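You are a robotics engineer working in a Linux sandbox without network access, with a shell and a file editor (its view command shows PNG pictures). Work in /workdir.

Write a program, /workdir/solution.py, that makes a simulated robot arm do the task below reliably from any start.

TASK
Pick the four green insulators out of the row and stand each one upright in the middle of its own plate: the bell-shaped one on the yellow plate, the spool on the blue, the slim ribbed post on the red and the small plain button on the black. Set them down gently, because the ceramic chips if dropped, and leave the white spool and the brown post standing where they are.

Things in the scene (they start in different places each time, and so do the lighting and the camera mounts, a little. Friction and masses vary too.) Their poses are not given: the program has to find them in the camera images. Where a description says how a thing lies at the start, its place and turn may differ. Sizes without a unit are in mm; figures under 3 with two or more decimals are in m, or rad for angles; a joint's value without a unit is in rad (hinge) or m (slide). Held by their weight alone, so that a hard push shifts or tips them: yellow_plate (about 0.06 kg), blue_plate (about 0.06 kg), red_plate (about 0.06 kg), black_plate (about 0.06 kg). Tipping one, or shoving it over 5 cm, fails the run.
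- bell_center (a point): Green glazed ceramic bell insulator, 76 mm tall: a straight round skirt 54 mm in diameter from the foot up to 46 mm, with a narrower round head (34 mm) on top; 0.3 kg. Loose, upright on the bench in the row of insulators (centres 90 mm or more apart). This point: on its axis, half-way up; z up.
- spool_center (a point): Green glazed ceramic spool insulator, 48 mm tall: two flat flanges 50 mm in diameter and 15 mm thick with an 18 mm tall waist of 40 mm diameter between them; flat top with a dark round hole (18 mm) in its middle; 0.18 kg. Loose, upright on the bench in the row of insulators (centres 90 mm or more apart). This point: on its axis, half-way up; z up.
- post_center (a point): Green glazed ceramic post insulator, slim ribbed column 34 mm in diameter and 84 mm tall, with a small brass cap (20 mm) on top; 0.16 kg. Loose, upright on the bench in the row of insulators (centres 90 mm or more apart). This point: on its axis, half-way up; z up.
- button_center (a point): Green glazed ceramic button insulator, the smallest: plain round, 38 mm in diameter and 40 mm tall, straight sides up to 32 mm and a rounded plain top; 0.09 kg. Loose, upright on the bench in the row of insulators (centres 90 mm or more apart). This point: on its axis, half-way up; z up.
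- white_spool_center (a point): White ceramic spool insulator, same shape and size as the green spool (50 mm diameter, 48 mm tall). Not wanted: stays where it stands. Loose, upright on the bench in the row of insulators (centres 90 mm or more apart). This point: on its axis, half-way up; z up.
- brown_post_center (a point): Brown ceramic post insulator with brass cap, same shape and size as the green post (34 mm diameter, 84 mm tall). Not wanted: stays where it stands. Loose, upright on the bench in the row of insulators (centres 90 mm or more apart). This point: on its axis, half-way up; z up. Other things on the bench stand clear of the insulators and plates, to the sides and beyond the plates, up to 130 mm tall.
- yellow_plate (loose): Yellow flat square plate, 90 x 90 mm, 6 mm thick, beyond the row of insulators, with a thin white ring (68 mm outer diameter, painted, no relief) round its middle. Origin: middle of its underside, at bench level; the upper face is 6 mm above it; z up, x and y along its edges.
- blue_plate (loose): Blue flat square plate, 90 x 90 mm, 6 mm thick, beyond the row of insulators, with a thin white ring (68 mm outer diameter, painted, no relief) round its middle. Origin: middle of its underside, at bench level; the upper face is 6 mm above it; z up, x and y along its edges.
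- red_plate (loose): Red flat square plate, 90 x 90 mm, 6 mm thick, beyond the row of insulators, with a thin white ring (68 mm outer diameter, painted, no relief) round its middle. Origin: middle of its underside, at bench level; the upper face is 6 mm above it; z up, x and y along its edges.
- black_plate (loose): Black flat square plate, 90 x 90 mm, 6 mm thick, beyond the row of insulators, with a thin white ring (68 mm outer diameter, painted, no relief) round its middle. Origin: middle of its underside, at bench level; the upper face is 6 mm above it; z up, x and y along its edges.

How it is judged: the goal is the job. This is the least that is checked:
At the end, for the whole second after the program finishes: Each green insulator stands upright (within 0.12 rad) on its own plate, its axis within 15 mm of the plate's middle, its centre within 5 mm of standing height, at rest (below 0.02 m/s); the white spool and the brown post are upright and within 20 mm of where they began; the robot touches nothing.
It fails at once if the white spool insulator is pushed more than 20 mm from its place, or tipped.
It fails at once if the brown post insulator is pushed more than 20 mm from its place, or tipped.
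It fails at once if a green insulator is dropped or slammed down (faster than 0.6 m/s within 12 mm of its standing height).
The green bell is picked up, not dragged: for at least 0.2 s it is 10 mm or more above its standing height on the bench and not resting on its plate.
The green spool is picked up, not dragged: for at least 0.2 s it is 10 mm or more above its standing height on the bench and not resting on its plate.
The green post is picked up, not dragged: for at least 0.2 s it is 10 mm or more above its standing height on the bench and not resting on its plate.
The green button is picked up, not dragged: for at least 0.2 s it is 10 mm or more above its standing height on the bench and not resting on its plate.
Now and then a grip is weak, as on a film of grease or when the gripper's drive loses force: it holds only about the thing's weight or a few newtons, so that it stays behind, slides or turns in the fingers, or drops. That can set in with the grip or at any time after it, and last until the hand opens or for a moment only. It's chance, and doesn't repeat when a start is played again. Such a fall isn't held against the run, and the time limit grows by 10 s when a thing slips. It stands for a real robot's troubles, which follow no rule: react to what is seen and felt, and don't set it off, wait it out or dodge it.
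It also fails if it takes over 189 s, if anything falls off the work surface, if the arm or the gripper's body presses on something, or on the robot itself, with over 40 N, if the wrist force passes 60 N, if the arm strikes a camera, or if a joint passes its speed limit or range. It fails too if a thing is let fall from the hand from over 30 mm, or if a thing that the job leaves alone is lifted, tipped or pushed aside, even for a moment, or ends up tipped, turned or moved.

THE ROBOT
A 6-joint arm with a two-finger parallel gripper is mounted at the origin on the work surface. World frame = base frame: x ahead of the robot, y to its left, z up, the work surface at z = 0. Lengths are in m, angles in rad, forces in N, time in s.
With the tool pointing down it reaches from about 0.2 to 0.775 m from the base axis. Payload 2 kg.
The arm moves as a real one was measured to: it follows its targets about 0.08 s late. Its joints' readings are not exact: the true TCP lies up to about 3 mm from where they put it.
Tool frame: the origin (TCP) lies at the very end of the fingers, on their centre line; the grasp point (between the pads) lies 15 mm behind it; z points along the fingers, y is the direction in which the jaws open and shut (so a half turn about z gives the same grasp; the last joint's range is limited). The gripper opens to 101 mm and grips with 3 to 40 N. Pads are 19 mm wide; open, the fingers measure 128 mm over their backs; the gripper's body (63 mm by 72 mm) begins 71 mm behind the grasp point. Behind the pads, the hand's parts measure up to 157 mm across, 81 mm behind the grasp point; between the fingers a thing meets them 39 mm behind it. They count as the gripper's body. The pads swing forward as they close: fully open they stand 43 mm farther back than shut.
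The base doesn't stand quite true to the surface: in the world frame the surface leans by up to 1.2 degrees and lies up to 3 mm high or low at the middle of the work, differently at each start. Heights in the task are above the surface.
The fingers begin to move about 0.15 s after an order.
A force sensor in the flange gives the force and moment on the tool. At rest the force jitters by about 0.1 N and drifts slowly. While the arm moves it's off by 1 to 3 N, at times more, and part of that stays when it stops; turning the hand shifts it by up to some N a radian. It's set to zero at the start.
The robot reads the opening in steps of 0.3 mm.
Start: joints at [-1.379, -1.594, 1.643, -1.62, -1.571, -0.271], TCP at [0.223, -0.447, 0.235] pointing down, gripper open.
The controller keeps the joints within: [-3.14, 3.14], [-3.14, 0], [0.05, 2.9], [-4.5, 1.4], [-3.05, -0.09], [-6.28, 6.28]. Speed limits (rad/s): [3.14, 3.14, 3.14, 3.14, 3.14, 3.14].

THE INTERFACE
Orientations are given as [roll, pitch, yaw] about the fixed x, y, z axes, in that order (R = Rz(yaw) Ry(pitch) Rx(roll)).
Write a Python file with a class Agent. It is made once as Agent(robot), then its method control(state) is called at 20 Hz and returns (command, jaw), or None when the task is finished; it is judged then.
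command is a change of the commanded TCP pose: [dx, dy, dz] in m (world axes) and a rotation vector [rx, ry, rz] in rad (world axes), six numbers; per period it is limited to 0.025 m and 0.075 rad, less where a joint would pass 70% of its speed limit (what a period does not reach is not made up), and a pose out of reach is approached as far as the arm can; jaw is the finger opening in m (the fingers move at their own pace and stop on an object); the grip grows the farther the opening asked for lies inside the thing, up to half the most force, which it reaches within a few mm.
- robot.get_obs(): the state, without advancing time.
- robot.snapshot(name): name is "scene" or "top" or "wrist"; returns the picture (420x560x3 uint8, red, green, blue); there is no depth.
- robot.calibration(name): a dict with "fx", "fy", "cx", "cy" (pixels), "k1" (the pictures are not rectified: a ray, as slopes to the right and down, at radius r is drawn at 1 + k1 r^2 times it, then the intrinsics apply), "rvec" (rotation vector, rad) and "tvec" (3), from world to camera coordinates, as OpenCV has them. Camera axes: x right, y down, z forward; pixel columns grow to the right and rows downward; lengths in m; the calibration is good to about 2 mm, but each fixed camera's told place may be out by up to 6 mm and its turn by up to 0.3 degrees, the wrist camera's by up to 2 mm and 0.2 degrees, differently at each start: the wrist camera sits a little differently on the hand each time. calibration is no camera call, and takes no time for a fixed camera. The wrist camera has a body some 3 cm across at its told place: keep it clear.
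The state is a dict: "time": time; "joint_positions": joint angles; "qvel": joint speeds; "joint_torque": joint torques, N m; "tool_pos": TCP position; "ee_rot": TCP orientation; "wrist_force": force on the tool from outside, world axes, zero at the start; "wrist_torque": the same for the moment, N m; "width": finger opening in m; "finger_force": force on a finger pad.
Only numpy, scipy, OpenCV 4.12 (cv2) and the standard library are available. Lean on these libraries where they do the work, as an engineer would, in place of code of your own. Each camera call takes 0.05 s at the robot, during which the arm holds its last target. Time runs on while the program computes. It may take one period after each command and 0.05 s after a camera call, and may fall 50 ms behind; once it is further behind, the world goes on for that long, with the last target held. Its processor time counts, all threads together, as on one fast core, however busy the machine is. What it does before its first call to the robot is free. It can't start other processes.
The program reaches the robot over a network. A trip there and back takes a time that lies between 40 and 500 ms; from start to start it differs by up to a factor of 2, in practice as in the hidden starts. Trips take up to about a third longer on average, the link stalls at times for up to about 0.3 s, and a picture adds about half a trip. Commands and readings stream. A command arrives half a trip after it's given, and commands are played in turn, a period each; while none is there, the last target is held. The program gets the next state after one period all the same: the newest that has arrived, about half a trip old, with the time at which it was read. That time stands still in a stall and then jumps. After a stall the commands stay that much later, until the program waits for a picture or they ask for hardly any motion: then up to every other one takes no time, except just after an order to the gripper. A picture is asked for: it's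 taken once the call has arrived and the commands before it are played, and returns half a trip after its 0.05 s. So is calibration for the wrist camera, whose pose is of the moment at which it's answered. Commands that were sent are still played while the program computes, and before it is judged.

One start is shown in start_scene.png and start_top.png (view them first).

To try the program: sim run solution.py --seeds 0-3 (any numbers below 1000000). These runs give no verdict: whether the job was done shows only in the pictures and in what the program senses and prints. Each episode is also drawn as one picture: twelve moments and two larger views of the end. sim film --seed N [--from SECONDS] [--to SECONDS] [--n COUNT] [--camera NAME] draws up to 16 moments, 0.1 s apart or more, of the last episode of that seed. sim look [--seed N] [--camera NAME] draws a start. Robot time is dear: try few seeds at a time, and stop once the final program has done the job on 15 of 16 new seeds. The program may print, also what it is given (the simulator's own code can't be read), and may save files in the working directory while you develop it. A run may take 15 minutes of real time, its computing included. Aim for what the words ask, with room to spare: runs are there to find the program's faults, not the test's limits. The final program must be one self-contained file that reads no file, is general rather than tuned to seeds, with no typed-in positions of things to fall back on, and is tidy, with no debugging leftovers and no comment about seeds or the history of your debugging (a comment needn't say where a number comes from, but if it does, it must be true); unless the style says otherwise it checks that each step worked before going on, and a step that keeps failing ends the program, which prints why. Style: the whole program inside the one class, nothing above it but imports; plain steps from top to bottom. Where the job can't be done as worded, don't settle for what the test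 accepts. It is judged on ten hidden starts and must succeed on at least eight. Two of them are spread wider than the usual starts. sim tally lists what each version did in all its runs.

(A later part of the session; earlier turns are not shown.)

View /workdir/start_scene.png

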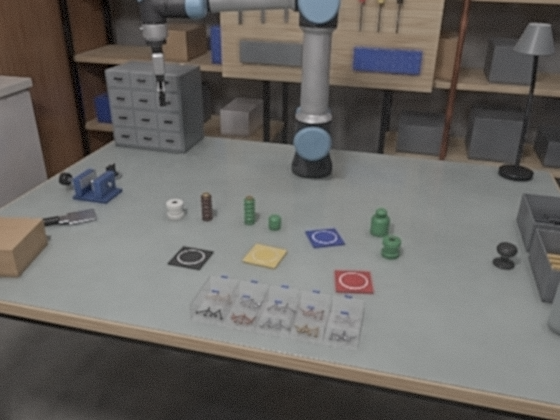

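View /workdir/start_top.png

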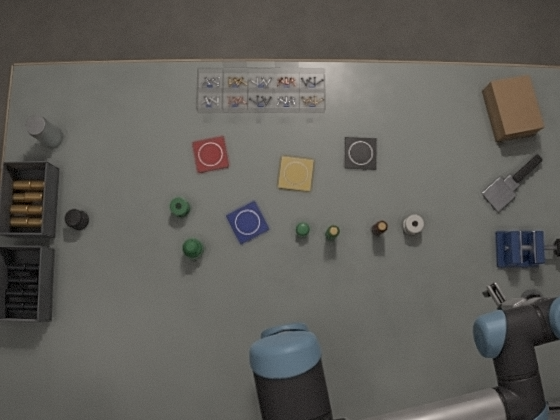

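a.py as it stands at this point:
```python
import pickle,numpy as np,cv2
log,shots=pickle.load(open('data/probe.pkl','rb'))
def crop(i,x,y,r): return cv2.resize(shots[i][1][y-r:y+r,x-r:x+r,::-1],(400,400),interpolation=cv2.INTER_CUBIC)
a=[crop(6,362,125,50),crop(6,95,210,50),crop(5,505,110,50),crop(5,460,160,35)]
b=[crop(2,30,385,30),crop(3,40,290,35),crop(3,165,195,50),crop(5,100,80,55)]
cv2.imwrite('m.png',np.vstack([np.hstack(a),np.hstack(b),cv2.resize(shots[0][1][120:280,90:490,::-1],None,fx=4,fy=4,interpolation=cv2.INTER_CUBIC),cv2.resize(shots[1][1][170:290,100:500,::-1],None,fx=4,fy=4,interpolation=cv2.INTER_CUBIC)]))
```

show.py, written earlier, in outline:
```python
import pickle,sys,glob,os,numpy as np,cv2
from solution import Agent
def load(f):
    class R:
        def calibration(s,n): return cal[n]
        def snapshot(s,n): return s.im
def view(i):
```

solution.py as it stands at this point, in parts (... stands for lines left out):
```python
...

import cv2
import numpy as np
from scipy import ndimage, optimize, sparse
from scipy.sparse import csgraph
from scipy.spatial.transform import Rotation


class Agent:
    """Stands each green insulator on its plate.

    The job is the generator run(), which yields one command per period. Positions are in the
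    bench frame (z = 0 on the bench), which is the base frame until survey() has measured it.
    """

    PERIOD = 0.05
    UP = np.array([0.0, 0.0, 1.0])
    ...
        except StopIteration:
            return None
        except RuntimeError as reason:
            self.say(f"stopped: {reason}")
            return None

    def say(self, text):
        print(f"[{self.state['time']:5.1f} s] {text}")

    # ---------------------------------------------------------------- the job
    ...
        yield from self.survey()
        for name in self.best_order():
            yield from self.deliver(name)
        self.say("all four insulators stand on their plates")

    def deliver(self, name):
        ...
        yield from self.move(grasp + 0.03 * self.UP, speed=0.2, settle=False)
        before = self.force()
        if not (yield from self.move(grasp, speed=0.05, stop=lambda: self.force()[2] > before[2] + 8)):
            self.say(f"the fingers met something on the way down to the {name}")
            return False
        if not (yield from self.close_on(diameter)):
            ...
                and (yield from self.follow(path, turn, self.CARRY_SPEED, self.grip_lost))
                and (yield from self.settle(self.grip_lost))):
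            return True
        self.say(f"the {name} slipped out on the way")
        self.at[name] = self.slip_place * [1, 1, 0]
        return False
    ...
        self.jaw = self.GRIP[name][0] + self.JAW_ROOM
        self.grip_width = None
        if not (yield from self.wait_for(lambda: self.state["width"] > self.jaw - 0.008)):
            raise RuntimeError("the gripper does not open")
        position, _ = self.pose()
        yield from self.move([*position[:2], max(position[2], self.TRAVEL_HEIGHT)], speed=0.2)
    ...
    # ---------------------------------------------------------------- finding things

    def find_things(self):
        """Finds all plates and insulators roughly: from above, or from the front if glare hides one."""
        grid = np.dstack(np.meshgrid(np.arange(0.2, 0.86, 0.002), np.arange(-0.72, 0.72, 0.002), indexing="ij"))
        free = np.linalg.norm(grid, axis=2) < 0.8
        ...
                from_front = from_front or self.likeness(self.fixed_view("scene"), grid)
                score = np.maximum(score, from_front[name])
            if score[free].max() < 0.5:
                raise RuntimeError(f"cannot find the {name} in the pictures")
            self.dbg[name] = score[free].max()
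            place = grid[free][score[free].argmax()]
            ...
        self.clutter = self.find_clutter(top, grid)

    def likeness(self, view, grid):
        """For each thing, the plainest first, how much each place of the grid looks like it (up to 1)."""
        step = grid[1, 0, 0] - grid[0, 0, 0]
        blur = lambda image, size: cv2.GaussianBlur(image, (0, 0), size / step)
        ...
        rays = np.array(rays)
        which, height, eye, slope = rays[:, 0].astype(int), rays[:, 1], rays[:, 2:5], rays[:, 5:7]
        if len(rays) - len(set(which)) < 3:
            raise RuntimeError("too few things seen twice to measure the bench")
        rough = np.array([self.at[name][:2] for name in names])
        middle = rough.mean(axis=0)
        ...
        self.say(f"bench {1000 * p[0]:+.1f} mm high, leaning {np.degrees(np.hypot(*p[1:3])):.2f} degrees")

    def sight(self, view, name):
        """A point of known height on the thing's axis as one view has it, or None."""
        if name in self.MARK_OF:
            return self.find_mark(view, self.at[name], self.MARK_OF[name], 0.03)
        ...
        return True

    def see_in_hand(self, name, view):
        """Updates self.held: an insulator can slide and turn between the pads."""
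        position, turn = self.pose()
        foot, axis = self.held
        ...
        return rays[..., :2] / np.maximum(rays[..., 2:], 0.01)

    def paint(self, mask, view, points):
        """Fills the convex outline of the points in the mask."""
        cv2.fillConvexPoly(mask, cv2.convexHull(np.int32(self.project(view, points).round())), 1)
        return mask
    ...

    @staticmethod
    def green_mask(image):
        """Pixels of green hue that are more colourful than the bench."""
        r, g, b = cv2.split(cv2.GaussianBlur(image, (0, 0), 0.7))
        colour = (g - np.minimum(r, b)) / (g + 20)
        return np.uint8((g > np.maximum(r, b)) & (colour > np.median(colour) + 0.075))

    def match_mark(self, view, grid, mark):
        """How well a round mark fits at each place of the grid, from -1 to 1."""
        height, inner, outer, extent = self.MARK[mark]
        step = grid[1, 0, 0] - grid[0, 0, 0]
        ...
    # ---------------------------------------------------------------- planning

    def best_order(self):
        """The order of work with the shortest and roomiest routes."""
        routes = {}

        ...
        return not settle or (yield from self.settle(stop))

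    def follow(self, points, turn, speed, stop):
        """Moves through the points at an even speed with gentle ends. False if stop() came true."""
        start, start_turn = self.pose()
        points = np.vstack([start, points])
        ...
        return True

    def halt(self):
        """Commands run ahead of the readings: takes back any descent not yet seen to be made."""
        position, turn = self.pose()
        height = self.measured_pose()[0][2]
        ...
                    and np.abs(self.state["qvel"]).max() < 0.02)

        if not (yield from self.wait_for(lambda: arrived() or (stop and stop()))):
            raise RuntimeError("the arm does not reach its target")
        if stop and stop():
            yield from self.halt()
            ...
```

```bash
cd /workdir; cp solution.py v3.py; cat > solution.py <<'E'
import itertools
from types import SimpleNamespace

import cv2
import numpy as np
from scipy import ndimage, optimize, sparse
from scipy.sparse import csgraph
from scipy.spatial.transform import Rotation


class Agent:
    """Stands each green insulator on its plate.

    The job is the generator run(), which yields one command per period. Places are in the bench
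    frame (z = 0 on the bench), which is the base frame until survey() has measured the bench.
    The hand's attitude is (yaw, pitch); at pitch 0 it points straight down.
    """

    PERIOD = 0.05
    UP = np.array([0.0, 0.0, 1.0])

    PLATE_OF = {"bell": "yellow", "spool": "blue", "post": "red", "button": "black"}
    PLATE_TOP = 0.006
    HEIGHT = {"bell": 0.076, "spool": 0.048, "post": 0.084, "button": 0.040,
              "white spool": 0.048, "brown post": 0.084}
    RADIUS = {"bell": 0.027, "spool": 0.025, "post": 0.017, "button": 0.019,
              "white spool": 0.025, "brown post": 0.017}
    # Circles (height, radius) in mm, from the foot up, whose convex hull is the ceramic body.
    PROFILE = {"bell": [(0, 27), (46, 27), (70, 17), (76, 10)],
               "spool": [(0, 24), (12, 25), (46, 25), (48, 23)],
               "post": [(0, 17), (15, 17), (72, 17), (78, 13)],
               "button": [(0, 19), (32, 19), (37, 16), (40, 10)],
               "white spool": [(0, 25), (48, 25)],
               "brown post": [(0, 17), (84, 17)]}
    # A standing insulator is held near its top: diameter there, and height of the fingertips.
    GRIP = {"bell": (0.034, 0.056), "spool": (0.050, 0.030),
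            "post": (0.034, 0.062), "button": (0.038, 0.019)}
    # Round marks: height, inner and outer radius of the bright band, radius compared.
    MARK = {"ring": (0.006, 0.0315, 0.034, 0.042),
            "hole": (0.048, 0.009, 0.030, 0.021),
            "cap": (0.084, -1.0, 0.010, 0.016)}
    MARK_OF = {"yellow": "ring", "blue": "ring", "red": "ring", "black": "ring",
               "white spool": "hole", "brown post": "cap"}

    SURVEY_HEIGHT = 0.27
    TRAVEL_HEIGHT = 0.14
    CARRY_GAP = 0.026           # under a carried insulator, so that one that slips has not far to fall
    JAW_ROOM = 0.026            # opening beyond the insulator's diameter
    SQUEEZE = 0.006             # opening asked for inside the insulator
    RIGHTING_PITCH = -0.9       # the hand takes a lying insulator at this pitch and turns a quarter
    TRAVEL_SPEED = 0.35
    CARRY_SPEED = 0.12
    TURN_SPEED = 0.8
    TRIES = 6

    def __init__(self, robot):
        cv2.setNumThreads(1)
        self.robot = robot
        self.level, self.origin = Rotation.identity(), np.zeros(3)    # bench frame in the base frame
        self.at = {}                                                  # middle of each thing
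        self.axis = {name: self.UP for name in self.HEIGHT}           # from foot to top
        self.held = None                                              # middle and axis in the tool frame
        self.jaw = 0.005                                              # nearly shut, the fingers hide least
        self.steps = self.run()

    def control(self, state):
        self.state = state
        try:
            return next(self.steps), self.jaw
        except StopIteration:
            return None
        except RuntimeError as reason:
            self.say(f"stopped: {reason}")
            return None

    def say(self, text):
        print(f"[{self.state['time']:5.1f} s] {text}")

    # ---------------------------------------------------------------- the job

    def run(self):
        self.calibrate()
        self.find_things()
        yield from self.survey()
        order = self.best_order()
        for name in order:
            yield from self.deliver(name)
        for name in order[-2::-1]:    # see that the later work has left the earlier standing
            yield from self.deliver(name)
        self.say("all four insulators stand on their plates")

    def deliver(self, name):
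        """Looks at the insulator and does what it needs, until it is seen to stand on its plate."""
        plate = self.PLATE_OF[name]
        as_planned = True
        for attempt in range(self.TRIES + 1):
            if not (as_planned and (yield from self.confirm_standing(name))):
                yield from self.search(name)
            miss = np.linalg.norm((self.at[name] - self.at[plate])[:2])
            if self.axis[name][2] > np.cos(0.1) and miss < 0.007:
                self.say(f"the {name} stands {1000 * miss:.1f} mm from the middle of the {plate} plate")
                return
            if attempt == self.TRIES:
                raise RuntimeError(f"the {name} is not on the {plate} plate after {attempt} tries")
            if not self.is_lying(name):
                as_planned = yield from self.bring_to_plate(name)
            elif self.room_to_right(self.at[name][:2], self.axis[name][:2]) > 0:
                as_planned = yield from self.stand_up(name)
            else:
                as_planned = yield from self.lay_clear(name)
            yield from self.let_go()

    def bring_to_plate(self, name):
        plate = self.PLATE_OF[name]
        diameter, tips = self.GRIP[name]
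        grip_point = self.at[name] + (tips - self.HEIGHT[name] / 2) * self.axis[name]
        if not (yield from self.pick(name, grip_point, diameter, (self.best_yaw(name, self.at[name]), 0))):
            return False
        if not (yield from self.carry(name, self.at[plate], self.best_yaw(name, self.at[plate]))):
            return False
        if not (yield from self.straighten(name)):
            return False
        return (yield from self.set_down(name, self.at[plate][:2], self.PLATE_TOP + self.HEIGHT[name] / 2))

    def lay_clear(self, name):
        """Moves a lying insulator to where the slanted hand has room to stand it up."""
        self.say(f"the {name} has fallen over: moving it into the clear")
        spot, direction = self.clear_spot(name)
        grip_point = self.lying_grip_point(name) - 0.008 * self.UP
        if (yield from self.pick(name, grip_point, 2 * self.RADIUS[name], (self.heading(-self.axis[name]), 0))):
            if (yield from self.carry(name, spot, self.heading(-direction))):
                yield from self.set_down(name, spot, self.RADIUS[name])
        return False

    def stand_up(self, name):
        """Takes a lying insulator with the hand slanted over its top end and turns it upright."""
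        self.say(f"standing the {name} up")
        spot, yaw = self.at[name][:2], self.heading(-self.axis[name])
        slanted = (yaw, self.RIGHTING_PITCH)
        grip_point = self.lying_grip_point(name) + self.rotation(slanted).apply([0, 0, 0.006])
        if not (yield from self.pick(name, grip_point, 2 * self.RADIUS[name], slanted)):
            return False
        height = self.HEIGHT[name] / 2
        for attitude in (slanted, (yaw, self.RIGHTING_PITCH + np.pi / 2)):
            if not (yield from self.move_held(name, [*spot, height + 0.018], attitude)):
                return False
        return (yield from self.straighten(name)) and (yield from self.set_down(name, spot, height))

    def pick(self, name, grip_point, diameter, attitude):
        """Comes down until the fingertips are at the grip point, and closes. True if the grip is firm."""
        self.jaw = diameter + self.JAW_ROOM
        grasp = grip_point + self.rotation(attitude).apply([0, 0, self.pad_retreat(diameter)])
        yield from self.move([*grasp[:2], self.TRAVEL_HEIGHT], attitude, settle=False)
        yield from self.move(grasp + 0.035 * self.UP, speed=0.15)
        before = self.force()
        if not (yield from self.move(grasp, speed=0.03, stop=lambda: self.force() > before + 8)):
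            self.say(f"the fingers met something on the way down to the {name}")
            return False

        self.jaw = diameter - self.SQUEEZE
        yield from self.wait_for(lambda: self.state["finger_force"] > 8, 2.0)
        yield from self.pause(4)
        if self.state["finger_force"] < 8 or abs(self.state["width"] - diameter) > 0.004:
            self.say(f"no firm grip on the {name}")
            return False
        self.held = self.in_hand(self.at[name], self.axis[name])
        return True

    def carry(self, name, goal, yaw):
        """Lifts the insulator a little and carries it round the other things to above the goal."""
        route = self.plan_route(name, self.at, goal)
        height = route.gap + (self.RADIUS[name] if self.is_lying(name) else self.HEIGHT[name] / 2)
        if not (yield from self.move_held(name, [*self.at[name][:2], height])):
            return False
        path = np.c_[route.points, np.full(len(route.points), self.position[2])]
        if not (yield from self.follow(path, (yaw, 0), self.CARRY_SPEED, self.grip_lost)):
            return self.note_slip(name)
        return (yield from self.move_held(name, [*goal[:2], height - route.gap + self.CARRY_GAP]))

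    def move_held(self, name, middle, attitude=None):
        """Brings the middle of the held insulator to a place. False if it slips out."""
        offset = self.rotation(attitude or self.attitude).apply(self.held[0])
        return (yield from self.move(middle - offset, attitude, 0.08, self.grip_lost)) or self.note_slip(name)

    def straighten(self, name):
        """Sees how the insulator sits between the pads, and turns the hand if it hangs askew."""
        self.see_in_hand(name, (yield from self.look()))
        middle, axis = self.out_of_hand()
        yaw, pitch = self.attitude
        lean = np.arctan2(axis @ [np.cos(yaw), np.sin(yaw), 0], axis[2])
        if abs(lean) < 0.12:
            return True
        self.say(f"the {name} leans {lean:.2f} rad in the hand")
        return (yield from self.move_held(name, middle, (yaw, np.clip(pitch - lean, -0.9, 0.9))))

    def set_down(self, name, spot, height):
        """Lowers the insulator until it is felt to touch. Slowly, for the readings come late."""
        if not (yield from self.move_held(name, [*spot, self.out_of_hand()[0][2]])):
            return False
        down = self.position + (height - self.out_of_hand()[0][2]) * self.UP
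        before = np.mean((yield from self.pause(4)))
        touched = False
        for depth, speed, push in ((0.004, 0.008, 6), (-0.008, 0.003, 4)):
            if not touched and self.position[2] > down[2] + depth:
                stop = lambda: self.grip_lost() or self.force() > before + push
                touched = not (yield from self.move(down + depth * self.UP, speed=speed, stop=stop, settle=depth < 0))
        if self.grip_lost():
            return self.note_slip(name)
        self.say(f"DBG set the {name} down, {1000 * (self.measured_pose()[0] - down)[2]:+.1f} mm from the height expected")
        if not touched:
            self.say(f"felt no touch under the {name}")
        self.at[name], self.axis[name] = np.append(spot, height), self.out_of_hand()[1]
        return touched

    def let_go(self):
        self.held = None
        self.jaw = min(max(self.jaw, self.state["width"] + self.JAW_ROOM), 0.1)
        if not (yield from self.wait_for(lambda: self.state["width"] > self.jaw - 0.008)):
            raise RuntimeError("the gripper does not open")
        yield from self.move([*self.position[:2], max(self.position[2], self.TRAVEL_HEIGHT)], speed=0.15, settle=False)

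    def note_slip(self, name):
        self.say(f"the {name} slipped out")
        self.at[name] = np.append(self.slip_place[:2], self.HEIGHT[name] / 2)
        return False

    def is_lying(self, name):
        return self.axis[name][2] < 0.7

    def lying_grip_point(self, name):
        """On the axis, where the body has its full diameter."""
        return self.at[name] - (0.010 if name == "bell" else 0.003) * self.axis[name]

    # ---------------------------------------------------------------- finding things

    def find_things(self):
        """Finds all plates and insulators roughly: from above, or from the front if glare hides one."""
        grid = self.grid([0.2, -0.72], [0.86, 0.72], 0.002)
        free = np.linalg.norm(grid, axis=2) < 0.8
        top = self.fixed_view("top")
        from_front = None
        for name, score in self.likeness(top, grid).items():
            if score[free].max() < 0.6:
                from_front = from_front or self.likeness(self.fixed_view("scene"), grid)
                score = np.maximum(score, from_front[name])
            if score[free].max() < 0.45:
                raise RuntimeError(f"cannot find the {name} in the pictures")
            place = grid[free][score[free].argmax()]
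            free &= np.linalg.norm(grid - place, axis=2) > 0.05
            self.at[name] = np.append(place, self.HEIGHT.get(name, self.PLATE_TOP) / 2)
        self.clutter = self.find_clutter(top, grid)

    def likeness(self, view, grid):
        """For each thing, the plainest first, how much each place of the grid looks like it (up to 1)."""
        step = grid[1, 0, 0] - grid[0, 0, 0]
        blur = lambda image, size: cv2.GaussianBlur(image, (0, 0), size / step)
        share = lambda value, full: np.clip(value / full, 0, 1)
        score = {}

        ring = self.match_mark(view, grid, "ring")
        r, g, b = cv2.split(blur(self.plan_view(view, grid, self.PLATE_TOP), 0.012))
        score["red"] = (ring + share(r - np.maximum(g, b), 40)) / 2
        score["blue"] = (ring + share(b - np.maximum(r, g), 30)) / 2
        score["yellow"] = (ring + share(np.minimum(r, g) - b, 40)) / 2
        score["black"] = ring

        hole = self.match_mark(view, grid, "hole")
        plan = self.plan_view(view, grid, self.HEIGHT["spool"])
        r, g, b = cv2.split(blur(plan, 0.012))
        score["spool"] = (hole + share(g - np.maximum(r, b), 12)) / 2
        score["white spool"] = (hole + share(g - blur(plan[..., 1], 0.002), 40)) / 2

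        plan = self.plan_view(view, grid, self.HEIGHT["post"])
        r, g, b = cv2.split(blur(plan, 0.003))
        cap = (self.match_mark(view, grid, "cap") + share(r - b - 10, 25)) / 2
        r, g, b = cv2.split(blur(plan, 0.014))
        score["post"] = cap + np.clip((g - r) / 30, -0.4, 0.1)
        score["brown post"] = cap

        green = np.float32(self.green_mask(self.plan_view(view, grid, 0.035)))
        for name in ("bell", "button"):
            score[name] = 1.4 * blur(green, 0.7 * self.RADIUS[name])
        return score

    def find_clutter(self, view, grid):
        """Points on sharp edges to the sides of the work and beyond it: the other things on the bench."""
        grey = cv2.cvtColor(self.plan_view(view, grid, 0.03), cv2.COLOR_RGB2GRAY)
        points = grid[cv2.Canny(cv2.GaussianBlur(np.uint8(grey), (0, 0), 1), 45, 70) > 0]
        things = np.array(list(self.at.values()))[:, :2]
        apart = np.linalg.norm(points[:, None] - things, axis=2).min(axis=1) > 0.085
        outside = (np.abs(points[:, 1] - things[:, 1].mean()) > 0.25) | (points[:, 0] > things[:, 0].max())
        return points[apart & outside]

    def survey(self):
        """Takes wrist pictures along the row, to triangulate the things and the bench under them."""
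        places = np.array(list(self.at.values()))
        views = []
        for y in np.linspace(places[:, 1].min() + 0.08, places[:, 1].max() - 0.08, 4):
            farthest = places[np.abs(places[:, 1] - y) < 0.3, 0].max()
            x = np.clip(farthest - 0.08, 0.35, np.sqrt(0.68 ** 2 - y ** 2))
            yield from self.move([x, y, self.SURVEY_HEIGHT], (0, 0))
            views.append((yield from self.look()))
        self.fit_bench(views)

    def fit_bench(self, views):
        """Fits the bench plane, the things on it and the top camera's offset to the lines of sight."""
        names = list(self.at)
        sightings = [(index, view.eye, self.sight(view, name)) for index, name in enumerate(names) for view in views]
        sightings = [sighting for sighting in sightings if sighting[2] is not None]
        if len(sightings) - len({index for index, _, _ in sightings}) < 4:
            raise RuntimeError("too few things seen twice to measure the bench")
        which, eye, point = map(np.array, zip(*sightings))
        slope = (point - eye)[:, :2] / (point - eye)[:, 2:]
        rough = np.array([self.at[name][:2] for name in names])
        middle = rough.mean(axis=0)
        unpack = lambda p: (p[0], p[1:3], p[3:5], p[5:].reshape(-1, 2))

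        def misfit(p):
            height, lean, offset, places = unpack(p)
            z = height + (places[which] - middle) @ lean + point[:, 2]
            seen = eye[:, :2] + slope * (z - eye[:, 2])[:, None]
            return np.r_[(seen - places[which]).ravel() / 0.001, (places - rough - offset).ravel() / 0.01, lean / 0.02]

        fit = optimize.least_squares(misfit, np.r_[np.zeros(5), rough.ravel()], loss="soft_l1", x_scale=0.01)
        height, lean, offset, places = unpack(fit.x)
        if abs(height) > 0.012 or np.linalg.norm(lean) > 0.04:
            raise RuntimeError("the pictures do not agree on where the bench is")
        self.dbg = dict(fit=fit.fun[:2 * len(which)].reshape(-1, 2), which=[names[i] for i in which], p=fit.x[:5])
        self.level = Rotation.from_rotvec([lean[1], -lean[0], 0])
        self.origin = (height - middle @ lean) * self.UP
        self.position = self.to_bench(*self.target)[0]
        self.clutter = self.clutter + offset
        for name, place in zip(names, places):
            self.at[name][:2] = place
        self.say(f"DBG bench {1000 * height:+.1f} mm, lean {np.degrees(np.hypot(*lean)):.2f}, rays {len(which)} unseen {[n for i, n in enumerate(names) if i not in which]} worst {np.abs(self.dbg['fit']).max():.1f}")

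    def sight(self, view, name):
        """A point of known height on the thing's axis as one view has it, or None."""
        if name in self.MARK_OF:
            return self.find_mark(view, name, 0.03)
        outline = self.outline(view, name, self.at[name], self.UP)
        if outline is None or len(outline.reach) < 40:
            return None
        fit = self.fit_pose(name, [outline], self.at[name], self.UP, [1, 1, 0, 0, 0])
        return fit.middle if fit.error < 0.002 else None

    def hover(self, name, aside=0.0):
        """Looks at the insulator's place from above, or from a little to one side."""
        self.jaw = self.GRIP[name][0] + self.JAW_ROOM
        yaw = self.best_yaw(name, self.at[name])
        x, y = self.at[name][:2] + aside * np.array([-np.sin(yaw), np.cos(yaw)])
        radius = np.hypot(x, y)
        place = np.array([x, y]) * np.clip(radius, 0.27, 0.75) / radius
        yield from self.move([*place, self.TRAVEL_HEIGHT], (yaw, 0))
        return (yield from self.look())

    def confirm_standing(self, name):
        """Measures an insulator that should be standing at a known place. False if it is not."""
        view = yield from self.hover(name)
        outline = self.outline(view, name, self.at[name], self.UP)
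        if outline is None or len(outline.reach) < 24:
            return False
        fit = self.fit_pose(name, [outline], self.at[name], self.UP, [1, 1, 0, 0, 0])
        self.say(f"DBG confirm {name} {np.round(1000 * (fit.middle - self.at[name]), 1)} err {1000 * fit.error:.2f} n {len(outline.reach)}")
        if fit.error > 0.0015 or np.linalg.norm(fit.middle - self.at[name]) > 0.01:
            return False
        self.at[name], self.axis[name] = fit.middle, self.UP
        self.see_plate(name, view)
        return True

    def search(self, name):
        """Finds where and how an insulator has come to rest, from three sides."""
        for _ in range(4):
            view = yield from self.hover(name)
            outline = self.outline(view, name, self.at[name], self.UP)
            if outline is None:
                yield from self.search_from_top(name)
                continue
            shift = np.linalg.norm((outline.middle - self.at[name])[:2])
            self.at[name] = outline.middle
            if shift > 0.06:
                continue
            views = [view, (yield from self.hover(name, 0.1)), (yield from self.hover(name, -0.1))]
            fit = self.fit_resting(name, views)
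            if fit is not None:
                self.at[name], self.axis[name] = fit.middle, fit.axis
                self.say(f"DBG search {name} {np.round(fit.middle, 4)} {np.round(fit.axis, 2)} err {1000 * fit.error:.2f}")
                for view in views:
                    self.see_plate(name, view)
                if not 0.25 < np.linalg.norm(fit.middle[:2]) < 0.76:
                    raise RuntimeError(f"the {name} is out of reach")
                return
        raise RuntimeError(f"cannot make out the {name}")

    def search_from_top(self, name):
        """Moves the arm out of the top camera's way and looks for a stray green patch."""
        yield from self.move([*self.position[:2], self.parking[0][2]], settle=False)
        yield from self.move(*self.parking)
        outline = self.outline(self.fixed_view("top"), name, self.at[name], self.UP, within=0.6)
        if outline is None:
            raise RuntimeError(f"the {name} is nowhere to be seen")
        self.at[name] = outline.middle

    def fit_resting(self, name, views):
        """The standing or lying pose that explains the views best, or None if none does."""
        outlines = [self.outline(view, name, self.at[name], self.UP) for view in views]
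        outlines = [outline for outline in outlines if outline is not None]
        if len(outlines) < 2:
            return None
        place = self.at[name][:2]
        gaps = [np.linalg.norm(place - self.at[plate][:2]) for plate in self.PLATE_OF.values()]
        floor = np.interp(min(gaps), [0.045, 0.075], [self.PLATE_TOP, 0])
        guesses = [(self.HEIGHT[name] / 2, self.UP, [1, 1, 0.001, 0.03, 0.03])]
        for angle in np.arange(6) * np.pi / 3:
            guesses.append((self.RADIUS[name], np.array([np.cos(angle), np.sin(angle), 0]), [1, 1, 0.001, 0.02, 9]))
        fits = [self.fit_pose(name, outlines, np.append(place, floor + z), axis, spread) for z, axis, spread in guesses]
        best = min(fits, key=lambda fit: fit.error + 0.001 * self.top_mismatch(name, views, fit))
        self.say(f"DBG fits {[(round(1000 * f.error, 2), round(float(self.top_mismatch(name, views, f)), 2)) for f in fits]}")
        return best if best.error < 0.0018 else None

    def top_mismatch(self, name, views, fit):
        """From 0 to 1: how much the post's cap or the spool's hole is missing from a pose's top end."""
        if name not in ("post", "spool"):
            return 0.0
        top = fit.middle + (self.HEIGHT[name] / 2 - (0.002 if name == "post" else 0)) * fit.axis
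        found = []
        for view in views:
            patch = cv2.getRectSubPix(view.image, (3, 3), tuple(map(float, self.project(view, top))))
            r, g, b = patch.mean(axis=(0, 1))
            found.append(r > 1.1 * g > 1.3 * b if name == "post" else g < 1.1 * max(r, b))
        return 1 - np.mean(found)

    def see_in_hand(self, name, view):
        """Updates self.held: an insulator can slide and turn between the pads."""
        middle, axis = self.out_of_hand()
        outline = self.outline(view, name, middle, axis, within=0.04)
        if outline is None:
            return
        fit = self.fit_pose(name, [outline], middle, axis, [0.001, 0.001, 0.01, 0.1, 0.1])
        self.say(f"DBG in hand {name} {np.round(1000 * (fit.middle - middle), 1)} {np.round(fit.axis, 2)} err {1000 * fit.error:.2f} n {len(outline.reach)}")
        if fit.error < 0.0015 and (fit.middle[2] < middle[2] - 0.005 or fit.axis @ axis < np.cos(0.15)):
            self.held = self.in_hand(fit.middle, fit.axis)

    def see_plate(self, name, view):
        """Measures the insulator's plate again if its ring shows: a fall may have shifted it."""
        plate = self.PLATE_OF[name]
        if np.linalg.norm((self.at[plate] - self.at[name])[:2]) < 0.1:
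            middle = self.find_mark(view, plate, 0.025)
            if middle is not None:
                self.say(f"DBG plate {plate} {np.round(1000 * (middle - self.at[plate])[:2], 1)}")
                self.at[plate][:2] = middle[:2]

    # ---------------------------------------------------------------- pictures

    def calibrate(self):
        """Notes the start pose, and where the wrist camera sits on the hand."""
        position, turn = self.target = self.measured_pose()
        self.position, self.attitude = self.parking = position, (self.state["ee_rot"][2], 0)
        self.wrist = self.robot.calibration("wrist")
        eye, facing = self.camera_pose(self.wrist)
        self.wrist_eye, self.wrist_facing = turn.inv().apply(eye - position), turn.inv() * facing

    @staticmethod
    def camera_pose(calibration):
        facing = Rotation.from_rotvec(calibration["rvec"]).inv()
        return -facing.apply(calibration["tvec"]), facing

    def take_picture(self, camera, told, eye, facing):
        lens = np.array([[told["fx"], 0, told["cx"]], [0, told["fy"], told["cy"]], [0, 0, 1]])
        image = np.float32(cv2.undistort(self.robot.snapshot(camera), lens, np.array([told["k1"], 0, 0, 0])))
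        hidden = np.ones(image.shape[:2], np.uint8)
        hidden[2:-2, 2:-2] = 0
        return SimpleNamespace(image=image, green=self.green_mask(image), hidden=hidden, eye=eye,
                               focal=told["fx"], matrix=lens @ facing.inv().as_matrix())

    def fixed_view(self, camera):
        told = self.robot.calibration(camera)
        return self.take_picture(camera, told, *self.to_bench(*self.camera_pose(told)))

    def look(self):
        """A wrist picture from the arm at rest, with the hand's own parts marked as hidden."""
        position, turn = self.measured_pose()
        view = self.take_picture("wrist", self.wrist, position + turn.apply(self.wrist_eye), turn * self.wrist_facing)
        half, back = self.state["width"] / 2, self.pad_retreat(self.state["width"])
        for side in (-1, 1):
            pad = [(-0.01, 0.01), (side * half, side * (half + 0.014)), (-back, -back - 0.04)]
            link = [(-0.013, 0.013), (side * half, side * (half + 0.028)), (-back - 0.04, -0.11)]
            body = [(-0.02, 0.02), (0, side * 0.04), (-0.098, -0.15)]
            for box in (pad, link, body):
                self.paint(view.hidden, view, position + turn.apply(list(itertools.product(*box))))
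        yield from self.pause(1)
        return view

    @staticmethod
    def project(view, points):
        rays = (points - view.eye) @ view.matrix.T
        return rays[..., :2] / np.maximum(rays[..., 2:], 0.01)

    def paint(self, mask, view, points):
        """Fills the convex outline of the points in the mask."""
        cv2.fillConvexPoly(mask, cv2.convexHull(np.int32(self.project(view, points).reshape(-1, 2).round())), 1)

    def covered(self, view, name):
        """The parts of a view that are taken up by the hand and by the insulators other than this one."""
        others = np.zeros_like(view.hidden)
        for other in self.HEIGHT:
            if other != name and other in self.at:
                self.paint(others, view, self.circles(other, self.at[other], self.axis[other]))
        return view.hidden | cv2.dilate(others, np.ones((9, 9), np.uint8))

    @staticmethod
    def grid(low, high, step):
        return np.dstack(np.meshgrid(np.arange(low[0], high[0], step), np.arange(low[1], high[1], step), indexing="ij"))

    def plan_view(self, view, grid, height, image=None):
        """The picture, or a mask of it, redrawn on a grid of places at one height."""
        pixels = np.float32(self.project(view, np.dstack([grid, np.full(grid.shape[:2], height)])))
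        return cv2.remap(view.image if image is None else image, pixels, None, cv2.INTER_LINEAR,
                         borderMode=cv2.BORDER_REPLICATE)

    @staticmethod
    def green_mask(image):
        """Pixels of green hue that are more colourful than the bench."""
        r, g, b = cv2.split(cv2.GaussianBlur(image, (0, 0), 0.7))
        colour = (g - np.minimum(r, b)) / (g + 20)
        return np.uint8((g > np.maximum(r, b)) & (colour > np.median(colour) + 0.075))

    def match_mark(self, view, grid, mark, in_sight=1):
        """How well a round mark fits at each place of the grid, from -1 to 1."""
        height, inner, outer, extent = self.MARK[mark]
        step = grid[1, 0, 0] - grid[0, 0, 0]
        n = int(extent / step)
        radius = step * np.hypot(*np.mgrid[-n:n + 1, -n:n + 1])
        band = np.clip((radius - inner) / step + 0.5, 0, 1) * np.clip((outer - radius) / step + 0.5, 0, 1)
        band = cv2.GaussianBlur(np.float32(band), (0, 0), 0.8)
        plan = self.plan_view(view, grid, height) @ np.float32([1, 0, -0.8] if mark == "cap" else [0.3, 0.6, 0.1])
        if mark == "ring":    # a thin line: leave out the broad shades of glare and shadow
            plan, band = (image - cv2.GaussianBlur(image, (0, 0), 0.004 / step) for image in (plan, band))
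            plan = np.float32(plan * in_sight + 0.1 * (np.indices(plan.shape).sum(axis=0) % 2))
        score = cv2.matchTemplate(plan, band, cv2.TM_CCOEFF_NORMED, mask=np.float32(radius <= extent))
        return np.pad(np.where(np.abs(score) <= 1, score, 0), n)

    def find_mark(self, view, name, within):
        """The middle of a thing's mark, looked for near its known place, or None."""
        mark = self.MARK_OF[name]
        height, _, outer, extent = self.MARK[mark]
        grid = self.grid(self.at[name][:2] - within - extent, self.at[name][:2] + within + extent, 0.001)
        in_sight = self.plan_view(view, grid, height, self.covered(view, name)) == 0
        score = self.match_mark(view, grid, mark, in_sight)
        around = np.linalg.norm(grid - grid[np.unravel_index(score.argmax(), score.shape)], axis=2)
        shown = in_sight[np.abs(around - min(outer, extent)) < 0.002].mean()
        self.dbgmark = score.max(), shown
        if score.max() < 0.45 or shown < (0.5 if mark == "ring" else 0.9):
            return None
        weight = np.clip(score - 0.8 * score.max(), 0, None) * (around < 0.005)
        return np.append(np.average(grid.reshape(-1, 2), axis=0, weights=weight.ravel()), height)

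    def circles(self, name, middle, axis):
        """The circles of an insulator's profile, as points in space."""
        side = np.cross(axis, [1, 0, 0] if abs(axis[0]) < 0.9 else [0, 1, 0])
        side /= np.linalg.norm(side)
        angles = np.linspace(0, 2 * np.pi, 40, endpoint=False)
        circle = np.outer(np.cos(angles), side) + np.outer(np.sin(angles), np.cross(axis, side))
        foot = middle - self.HEIGHT[name] / 2 * axis
        return np.array([foot + (z * axis + r * circle) / 1000 for z, r in self.PROFILE[name]])

    def outline(self, view, name, middle, axis, within=0.25):
        """How far the green patch nearest a guess reaches, in the directions where it is in plain sight."""
        covered = self.covered(view, name)
        square = np.ones((3, 3), np.uint8)
        green = cv2.morphologyEx(view.green & (1 - covered), cv2.MORPH_CLOSE, square)
        _, labels, stats, centres = cv2.connectedComponentsWithStats(cv2.morphologyEx(green, cv2.MORPH_OPEN, square))
        scale = np.linalg.norm(middle - view.eye) / view.focal
        distance = np.linalg.norm(centres - self.project(view, middle), axis=1) * scale
        distance[stats[:, cv2.CC_STAT_AREA] * scale ** 2 < 0.02 ** 2] = np.inf
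        distance[0] = np.inf
        label = distance.argmin()
        if distance[label] > within:
            return None

        corners = cv2.convexHull(cv2.findNonZero(np.uint8(labels == label)))[:, 0]
        angles = np.linspace(0, 2 * np.pi, 48, endpoint=False)
        directions = np.c_[np.cos(angles), np.sin(angles)]
        outermost = corners[(corners @ directions.T).argmax(axis=0)]
        clear = cv2.dilate(covered, square)[outermost[:, 1], outermost[:, 0]] == 0
        if clear.sum() < 12:
            return None
        ray = np.linalg.solve(view.matrix, [*centres[label], 1])
        return SimpleNamespace(view=view, scale=scale, directions=directions[clear],
                               reach=(outermost * directions).sum(axis=1)[clear],
                               middle=view.eye + ray * (middle[2] - view.eye[2]) / ray[2])

    def fit_pose(self, name, outlines, middle, axis, spread):
        """Fits an insulator to outlines, from a guess.

        spread tells how far the guess may be out: along x, y and z, and in its axis, sideways in two
        directions (for a lying insulator, up and round). Zero holds that part fixed.
        """
        spread = np.append(spread, 1.0)    # the last unknown: how many pixels the green falls short all round
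        free = spread > 0
        across = np.cross(axis, self.UP if abs(axis[2]) < 0.7 else [0, 1, 0])
        across /= np.linalg.norm(across)

        def pose_of(unknowns):
            p = np.zeros(6)
            p[free] = unknowns
            turn = Rotation.from_rotvec(p[3] * across + p[4] * np.cross(across, axis))
            return middle + p[:3], turn.apply(axis), p[5]

        def misfit(unknowns):
            new_middle, new_axis, short = pose_of(unknowns)
            circles = self.circles(name, new_middle, new_axis)
            gaps = []
            for outline in outlines:
                reach = (self.project(outline.view, circles) @ outline.directions.T).max(axis=1)
                gap = reach.max(axis=0) - outline.reach - short
                if axis[2] > 0.7:    # seen from above, the glazed side mirrors the bench and may not look green
                    gap -= 0.8 * np.clip(gap, 0, reach.max(axis=0) - reach[1:].max(axis=0))
                gaps.append(gap * outline.scale)
            return np.concatenate(gaps)

        fit = optimize.least_squares(lambda u: np.r_[misfit(u) / 0.001, u / spread[free]], np.zeros(free.sum()),
                                     loss="soft_l1", x_scale=np.array([0.01, 0.01, 0.01, 0.3, 0.3, 3])[free],
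                                     ftol=1e-3, max_nfev=30)
        new_middle, new_axis, short = pose_of(fit.x)
        return SimpleNamespace(middle=new_middle, axis=new_axis, short=short, error=np.abs(misfit(fit.x)).mean())

    # ---------------------------------------------------------------- planning

    def best_order(self):
        """The order of work with the shortest and roomiest routes."""
        route_costs = {}

        def cost(order):
            at, hand, total = dict(self.at), self.position, 0.0
            for index, name in enumerate(order):
                goal = at[self.PLATE_OF[name]]
                key = name, frozenset(order[:index])
                if key not in route_costs:
                    route_costs[key] = self.plan_route(name, at, goal, step=0.01).cost
                total += route_costs[key] + 0.4 * np.linalg.norm((at[name] - hand)[:2])
                hand = at[name] = goal
            return total

        return min(itertools.permutations(self.PLATE_OF), key=cost)

    def room(self, name, at, points):
        """Free space round a carried insulator and the fingers on it, at each of the points."""
        diameter, tips = self.GRIP[name]
        room = np.full(points.shape[:-1], 1.0)
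        for other, height in self.HEIGHT.items():
            if other != name:
                above_tips = height + self.PLATE_TOP - tips - self.CARRY_GAP
                fingers = diameter / 2 + np.interp(above_tips, [-0.015, -0.005, 0.03, 0.045], [0, 0.016, 0.016, 0.03])
                own = self.RADIUS[name] + 0.033 if self.is_lying(name) else max(self.RADIUS[name], fingers)
                room = np.minimum(room, np.linalg.norm(points - at[other][:2], axis=-1) - self.RADIUS[other] - own)
        return room

    def plan_route(self, name, at, goal, step=0.005):
        """The cheapest way over the bench: off other things and, where that is easy, off other plates."""
        start, goal = at[name][:2], goal[:2]
        things = np.array([place[:2] for place in at.values()] + [goal])
        low = things.min(axis=0) - 0.11
        grid = self.grid(low, things.max(axis=0) + 0.11, step)
        cell = lambda point: tuple(np.round((point - low) / step).astype(int))

        room = np.minimum(self.room(name, at, grid), self.clutter_distance(grid) - 0.05)
        price = 1 + 6 * np.clip(1 - room / 0.035, 0, None) ** 2 + 40 * (room < 0.012)
        radius = np.linalg.norm(grid, axis=2)
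        price += 100 * ((radius < 0.28) | (radius > 0.75))
        for plate in self.PLATE_OF.values():
            if np.linalg.norm(at[plate][:2] - goal) > 0.05:
                price += 1.5 * (np.linalg.norm(grid - at[plate][:2], axis=2) < 0.055 + self.RADIUS[name])

        index = np.arange(price.size).reshape(price.shape)
        a = np.concatenate([index[:-1], index[:, :-1], index[:-1, :-1], index[:-1, 1:]], axis=None)
        b = np.concatenate([index[1:], index[:, 1:], index[1:, 1:], index[1:, :-1]], axis=None)
        places = grid.reshape(-1, 2)
        weight = np.linalg.norm(places[a] - places[b], axis=1) * (price.flat[a] + price.flat[b]) / 2
        cost, previous = csgraph.dijkstra(sparse.csr_matrix((weight, (a, b)), (price.size, price.size)),
                                          directed=False, indices=index[cell(goal)], return_predecessors=True)
        nodes = [index[cell(start)]]
        while previous[nodes[-1]] >= 0:
            nodes.append(previous[nodes[-1]])

        points = np.vstack([start, places[nodes[1:-1]], goal])
        for _ in range(int(0.0005 / step ** 2)):
            points[1:-1] = (points[:-2] + 2 * points[1:-1] + points[2:]) / 4
        room = self.room(name, at, points)
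        passable = room.min() > min(0.008, room[0] - 0.002, room[-1] - 0.002)
        gap = self.CARRY_GAP if passable else self.CARRY_GAP + max(self.HEIGHT.values())
        return SimpleNamespace(points=points, cost=cost[nodes[0]], gap=gap, least=room.min())

    def clutter_distance(self, points):
        return spatial.KDTree(self.clutter).query(points, distance_upper_bound=0.15)[0]

    def best_yaw(self, name, place):
        """The yaw that keeps the open fingers clear of the neighbours with the least turning."""
        half_hand = np.array([0.018, (self.GRIP[name][0] + self.JAW_ROOM) / 2 + 0.03])
        others = [(*self.at[other][:2], radius) for other, radius in self.RADIUS.items() if other != name]
        others = np.vstack([others, np.c_[self.clutter, np.zeros(len(self.clutter))]])
        offsets = np.c_[others[:, :2] - place[:2], np.zeros(len(others))]

        def merit(yaw):
            outside = np.clip(np.abs(self.rotation((yaw, 0)).inv().apply(offsets)[:, :2]) - half_hand, 0, None)
            room = (np.linalg.norm(outside, axis=1) - others[:, 2]).min()
            return min(room, 0.035) - 0.004 * abs(yaw - self.attitude[0])

        return max(np.radians(np.arange(-90, 91, 10)), key=merit)

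    def room_to_right(self, place, direction):
        """Spare room for the hand slanted over an insulator that lies with its top in this direction.

        The arm slants the hand freely only across its own plane and at middle reach.
        """
        radius = np.linalg.norm(place)
        if not 0.3 < radius < 0.56 or abs(direction @ place) / radius > 0.35:
            return -1.0
        lane = place + np.outer(np.linspace(-0.06, 0.14, 11), direction)
        room = [self.clutter_distance(lane).min() - 0.1]
        for other, middle in self.at.items():
            if other in self.PLATE_OF.values():
                room.append(np.linalg.norm(place - middle[:2]) - 0.11)
            elif not self.is_lying(other):
                room.append(np.linalg.norm(lane - middle[:2], axis=1).min() - self.RADIUS[other] - 0.07)
        return min(room)

    def clear_spot(self, name):
        """The nearest place, and the direction to lie in, from which the insulator can be stood up."""
        spots = []
        for radius, angle, sense in itertools.product(np.arange(0.32, 0.55, 0.04), np.arange(-0.9, 0.91, 0.1), (-1, 1)):
            place = radius * np.array([np.cos(angle), np.sin(angle)])
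            direction = sense * np.array([-np.sin(angle), np.cos(angle)])
            if self.room_to_right(place, direction) > 0.015:
                swing = abs(self.heading(-direction) - self.heading(-self.axis[name]))
                spots.append((np.linalg.norm(place - self.at[name][:2]) + 0.05 * swing, place, direction))
        if not spots:
            raise RuntimeError(f"no room to stand the {name} up")
        return min(spots, key=lambda spot: spot[0])[1:]

    # ---------------------------------------------------------------- arm and gripper

    @staticmethod
    def rotation(attitude):
        yaw, pitch = attitude
        return Rotation.from_euler("xyz", [np.pi, pitch, yaw])

    @staticmethod
    def heading(direction):
        return np.arctan2(direction[1], direction[0])

    @staticmethod
    def pad_retreat(width):
        """How far the fingertips stand behind the TCP, taking them to swing on 55 mm links."""
        return 0.0549 - np.sqrt(0.055 ** 2 - (0.0032 + width / 2) ** 2)

    def to_bench(self, position, turn):
        return self.level.inv().apply(position - self.origin), self.level.inv() * turn

    def measured_pose(self):
        return self.to_bench(np.array(self.state["tool_pos"]), Rotation.from_euler("xyz", self.state["ee_rot"]))

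    def in_hand(self, middle, axis):
        back = self.rotation(self.attitude).inv()
        return back.apply(middle - self.position), back.apply(axis)

    def out_of_hand(self):
        turn = self.rotation(self.attitude)
        return self.position + turn.apply(self.held[0]), turn.apply(self.held[1])

    def force(self):
        return self.state["wrist_force"][2]

    def grip_lost(self):
        """True once the fingers have closed on nothing. Notes where that was."""
        lost = self.state["width"] < self.jaw + 0.001 or self.state["finger_force"] < 0.1
        if lost:
            self.slip_place = self.measured_pose()[0]
        return lost

    def command(self, position, attitude):
        """The command that takes the target to a new pose."""
        self.position, self.attitude = np.array(position), tuple(attitude)
        old_position, old_turn = self.target
        self.target = self.origin + self.level.apply(self.position), self.level * self.rotation(attitude)
        return np.r_[self.target[0] - old_position, (self.target[1] * old_turn.inv()).as_rotvec()]

    def move(self, position, attitude=None, speed=TRAVEL_SPEED, stop=lambda: False, settle=True):
        """Moves in a straight line and waits to get there. False if stop() came true."""
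        if not (yield from self.follow([position], attitude or self.attitude, speed, stop)):
            return False
        if settle and not (yield from self.wait_for(lambda: self.arrived() or stop())):
            raise RuntimeError("the arm does not reach its target")
        if stop():
            yield self.halt()
            return False
        return True

    def follow(self, points, attitude, speed, stop):
        """Moves through the points at an even speed with gentle ends. False if stop() came true."""
        points = np.vstack([self.position, points])
        along = np.r_[0, np.cumsum(np.linalg.norm(np.diff(points, axis=0), axis=1))]
        start, swing = np.array(self.attitude), np.subtract(attitude, self.attitude)
        if along[-1] < 0.0002 and np.abs(swing).max() < 0.001:
            return True
        seconds = max(along[-1] / speed, (abs(swing[0]) + 2 * abs(swing[1])) / self.TURN_SPEED)
        pace = np.convolve(np.ones(int(seconds / self.PERIOD) + 1), np.hanning(9)[1:-1])
        for done in np.cumsum(pace) / pace.sum():
            if stop():
                yield self.halt()
                return False
            yield self.command([np.interp(done * along[-1], along, part) for part in points.T], start + done * swing)
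        return True

    def halt(self):
        """Commands run ahead of the readings: takes back any descent not yet seen to be made."""
        overshoot = np.clip(self.measured_pose()[0][2] - self.position[2], 0, 0.02)
        return self.command(self.position + overshoot * self.UP, self.attitude)

    def arrived(self):
        position, turn = self.measured_pose()
        return (np.linalg.norm(position - self.position) < 0.0005 and np.abs(self.state["qvel"]).max() < 0.02
                and (turn * self.rotation(self.attitude).inv()).magnitude() < 0.002)

    def wait_for(self, condition, seconds=3.0):
        deadline = self.state["time"] + seconds
        while not condition():
            if self.state["time"] > deadline:
                return False
            yield np.zeros(6)
        return True

    def pause(self, periods):
        """Holds still. Returns the upward forces read meanwhile."""
        forces = []
        for _ in range(periods):
            yield np.zeros(6)
            forces.append(self.force())
        return forces
E
sed -i 's/^from scipy import ndimage, optimize, sparse/from scipy import optimize, sparse, spatial/' solution.py
cat > off3.py <<'E'
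import show,numpy as np,time
from solution import Agent
for f in show.files()[1:4]:
    log,shots,cal,dbg=show.pickle.load(open(f,'rb'))
    class R:
        def calibration(s,n): return cal[n]
        def snapshot(s,n): return s.im
    r=R(); a=Agent(r); a.state=log[0]; a.calibrate(); r.im=shots[0]['im']; a.find_things()
    def view(i):
        s=shots[i]; r.im=s['im']; a.state=s['state']; g=a.look()
        try:
            while 1: next(g)
        except StopIteration as e: return e.value
    V=[view(i) for i in range(1,5)]; t=time.process_time(); a.fit_bench(V); t1=time.process_time(); print(dbg['p'],a.dbg['p'],a.best_order(),t1-t,time.process_time()-t1)
    for i in range(5,17):
        s=shots[i]; a.level,a.origin=s['level'],s['origin']
        a.at={k:v+[0,0,a.HEIGHT.get(k,.006)/2] for k,v in s['at'].items()}; v=view(i)
        pos,turn=a.measured_pose(); a.position=pos; a.attitude=(turn.as_euler('xyz')[2],0)
        if i%3!=0:
            name=min(a.PLATE_OF,key=lambda n:np.linalg.norm((a.at[n]-pos)[:2]))
            o=a.outline(v,name,a.at[name],a.UP); fit=a.fit_pose(name,[o],a.at[name],a.UP,[1,1,0,0,0]); print('  ',name,np.round(1000*(fit.middle-a.at[name]),1),'err %.2f short %.2f'%(fit.error*1000,fit.short))
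            if i%3==1: a.at[name]=fit.middle; a.see_plate(name,v); print('      mark',np.round(a.dbgmark,2))
        else:
            foot,ax=s['held']; a.held=(foot+ax*a.HEIGHT[name]/2,ax); a.see_in_hand(name,v)
E
python3 off3.py
```

```text
[  8.0 s] DBG bench +0.9 mm, lean 0.98, rays 27 unseen [] worst 0.9
[0.0004 0.0209 0.0031 0.0006 0.0059] [0.0009 0.0165 0.0042 0.0009 0.006 ] ('post', 'bell', 'button', 'spool') 0.4999826759999999 0.26128662300000016
   spool [ 1.1 -0.6  0. ] err 0.16 short -0.53
[ 16.9 s] DBG in hand spool [-0.2  0.4 -1.3] [ 0.   -0.03  1.  ] err 0.13 n 37
   spool [-0.3  0.7  0. ] err 0.26 short 0.60
[ 23.1 s] DBG plate blue [ 0.6 -0.1]
      mark [0.7  0.58]
   post [ 1.7 -0.8  0. ] err 0.25 short 0.08
[ 31.7 s] DBG in hand post [0.2 0.5 0.8] [ 0.01 -0.02  1.  ] err 0.22 n 40
   post [-0.6  1.8  0. ] err 0.21 short 1.67
[ 37.8 s] DBG plate red [ 1.4 -1.1]
      mark [0.79 0.72]
   bell [ 0.9 -1.4  0. ] err 0.20 short 0.40
[ 46.2 s] DBG in hand bell [-0.2  0.7 -0.6] [ 0.02 -0.02  1.  ] err 0.28 n 39
   bell [-0.8  0.9  0. ] err 0.48 short -0.02
[ 50.9 s] DBG plate yellow [ 1.8 -0.6]
      mark [0.48 0.52]
   button [ 0.3 -0.6  0. ] err 0.19 short 0.22
[ 60.2 s] DBG in hand button [-0.   0.5 -1. ] [ 0.01 -0.01  1.  ] err 0.15 n 37
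   button [-0.6  0.9  0. ] err 0.29 short -0.90
[ 66.2 s] DBG plate black [ 0.5 -0.5]
      mark [0.76 0.74]
[  9.0 s] DBG bench +2.0 mm, lean 1.07, rays 25 unseen [] worst 0.8
[ 0.0017 -0.0143 -0.0043  0.0021 -0.0064] [ 0.002  -0.0186 -0.0019  0.0023 -0.0068] ('spool', 'button', 'bell', 'post') 0.3458148699999999 0.27231962900000006
   post [-1.7 -3.   0. ] err 0.18 short 0.85
[ 23.1 s] DBG in hand post [-0.1  1.9  0. ] [ 0.03 -0.01  1.  ] err 0.34 n 37
   post [-0.1  2.3  0. ] err 0.22 short 2.24
[ 30.3 s] DBG plate red [ 0.7 -0.6]
      mark [0.78 0.72]
   spool [ 1.6 -0.5  0. ] err 0.26 short 0.13
[ 39.3 s] DBG in hand spool [ 0.   1.4 -2.5] [-0.04 -0.05  1.  ] err 0.28 n 38
   spool [0.7 1.8 0. ] err 0.21 short 0.97
[ 45.8 s] DBG plate blue [1.2 0.2]
      mark [0.69 0.57]
   button [ 0.4 -1.   0. ] err 0.17 short 0.85
[ 54.4 s] DBG in hand button [ 0.   1.1 -0.1] [-0.02 -0.06  1.  ] err 0.33 n 38
   button [-0.4  2.5  0. ] err 0.23 short 0.24
[ 61.0 s] DBG plate black [ 1.1 -0.1]
      mark [0.81 0.74]
   bell [-0.7 -0.2  0. ] err 0.17 short 0.91
[ 69.1 s] DBG in hand bell [0.  2.  0.3] [ 0.03 -0.01  1.  ] err 0.18 n 35
   bell [-0.6  2.3  0. ] err 0.46 short -0.09
      mark [0.33 0.51]
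[  8.1 s] DBG bench +0.9 mm, lean 0.59, rays 23 unseen [] worst 1.7
[ 0.0003  0.011   0.0106 -0.0049 -0.0028] [ 0.0009  0.0056  0.0086 -0.0046 -0.0027] ('button', 'bell', 'post', 'spool') 0.2606370929999997 0.22796010099999986
   bell [-0.2  0.7  0. ] err 0.25 short 0.30
[ 18.5 s] DBG in hand bell [-0.3  0.3  0.1] [ 0.02 -0.01  1.  ] err 0.30 n 40
   bell [-0.8  0.4  0. ] err 0.45 short 0.05
      mark [0.51 0.48]
   post [0.1 0.8 0. ] err 0.12 short 0.19
[ 33.1 s] DBG in hand post [-0.1  0.4 -0.8] [0.03 0.   1.  ] err 0.40 n 40
   post [-0.4 -0.2  0. ] err 0.25 short 1.42
[ 39.7 s] DBG plate red [0.6 0.3]
      mark [0.79 0.72]
   button [1.7 0.  0. ] err 0.22 short 0.35
[ 51.0 s] DBG in hand button [-0.1  0.3 -0.4] [0.01 0.   1.  ] err 0.11 n 36
   button [0.7 0.2 0. ] err 0.33 short -0.70
[ 57.6 s] DBG plate black [0.4 0.7]
      mark [0.8  0.76]
   spool [1.7 0.4 0. ] err 0.13 short -0.11
[ 69.6 s] DBG in hand spool [-0.4  0.1 -1.3] [-0.   -0.01  1.  ] err 0.17 n 39
   spool [-1.  -0.3  0. ] err 0.30 short 0.63
[ 75.4 s] DBG plate blue [ 0.3 -0.3]
      mark [0.69 0.57]
```

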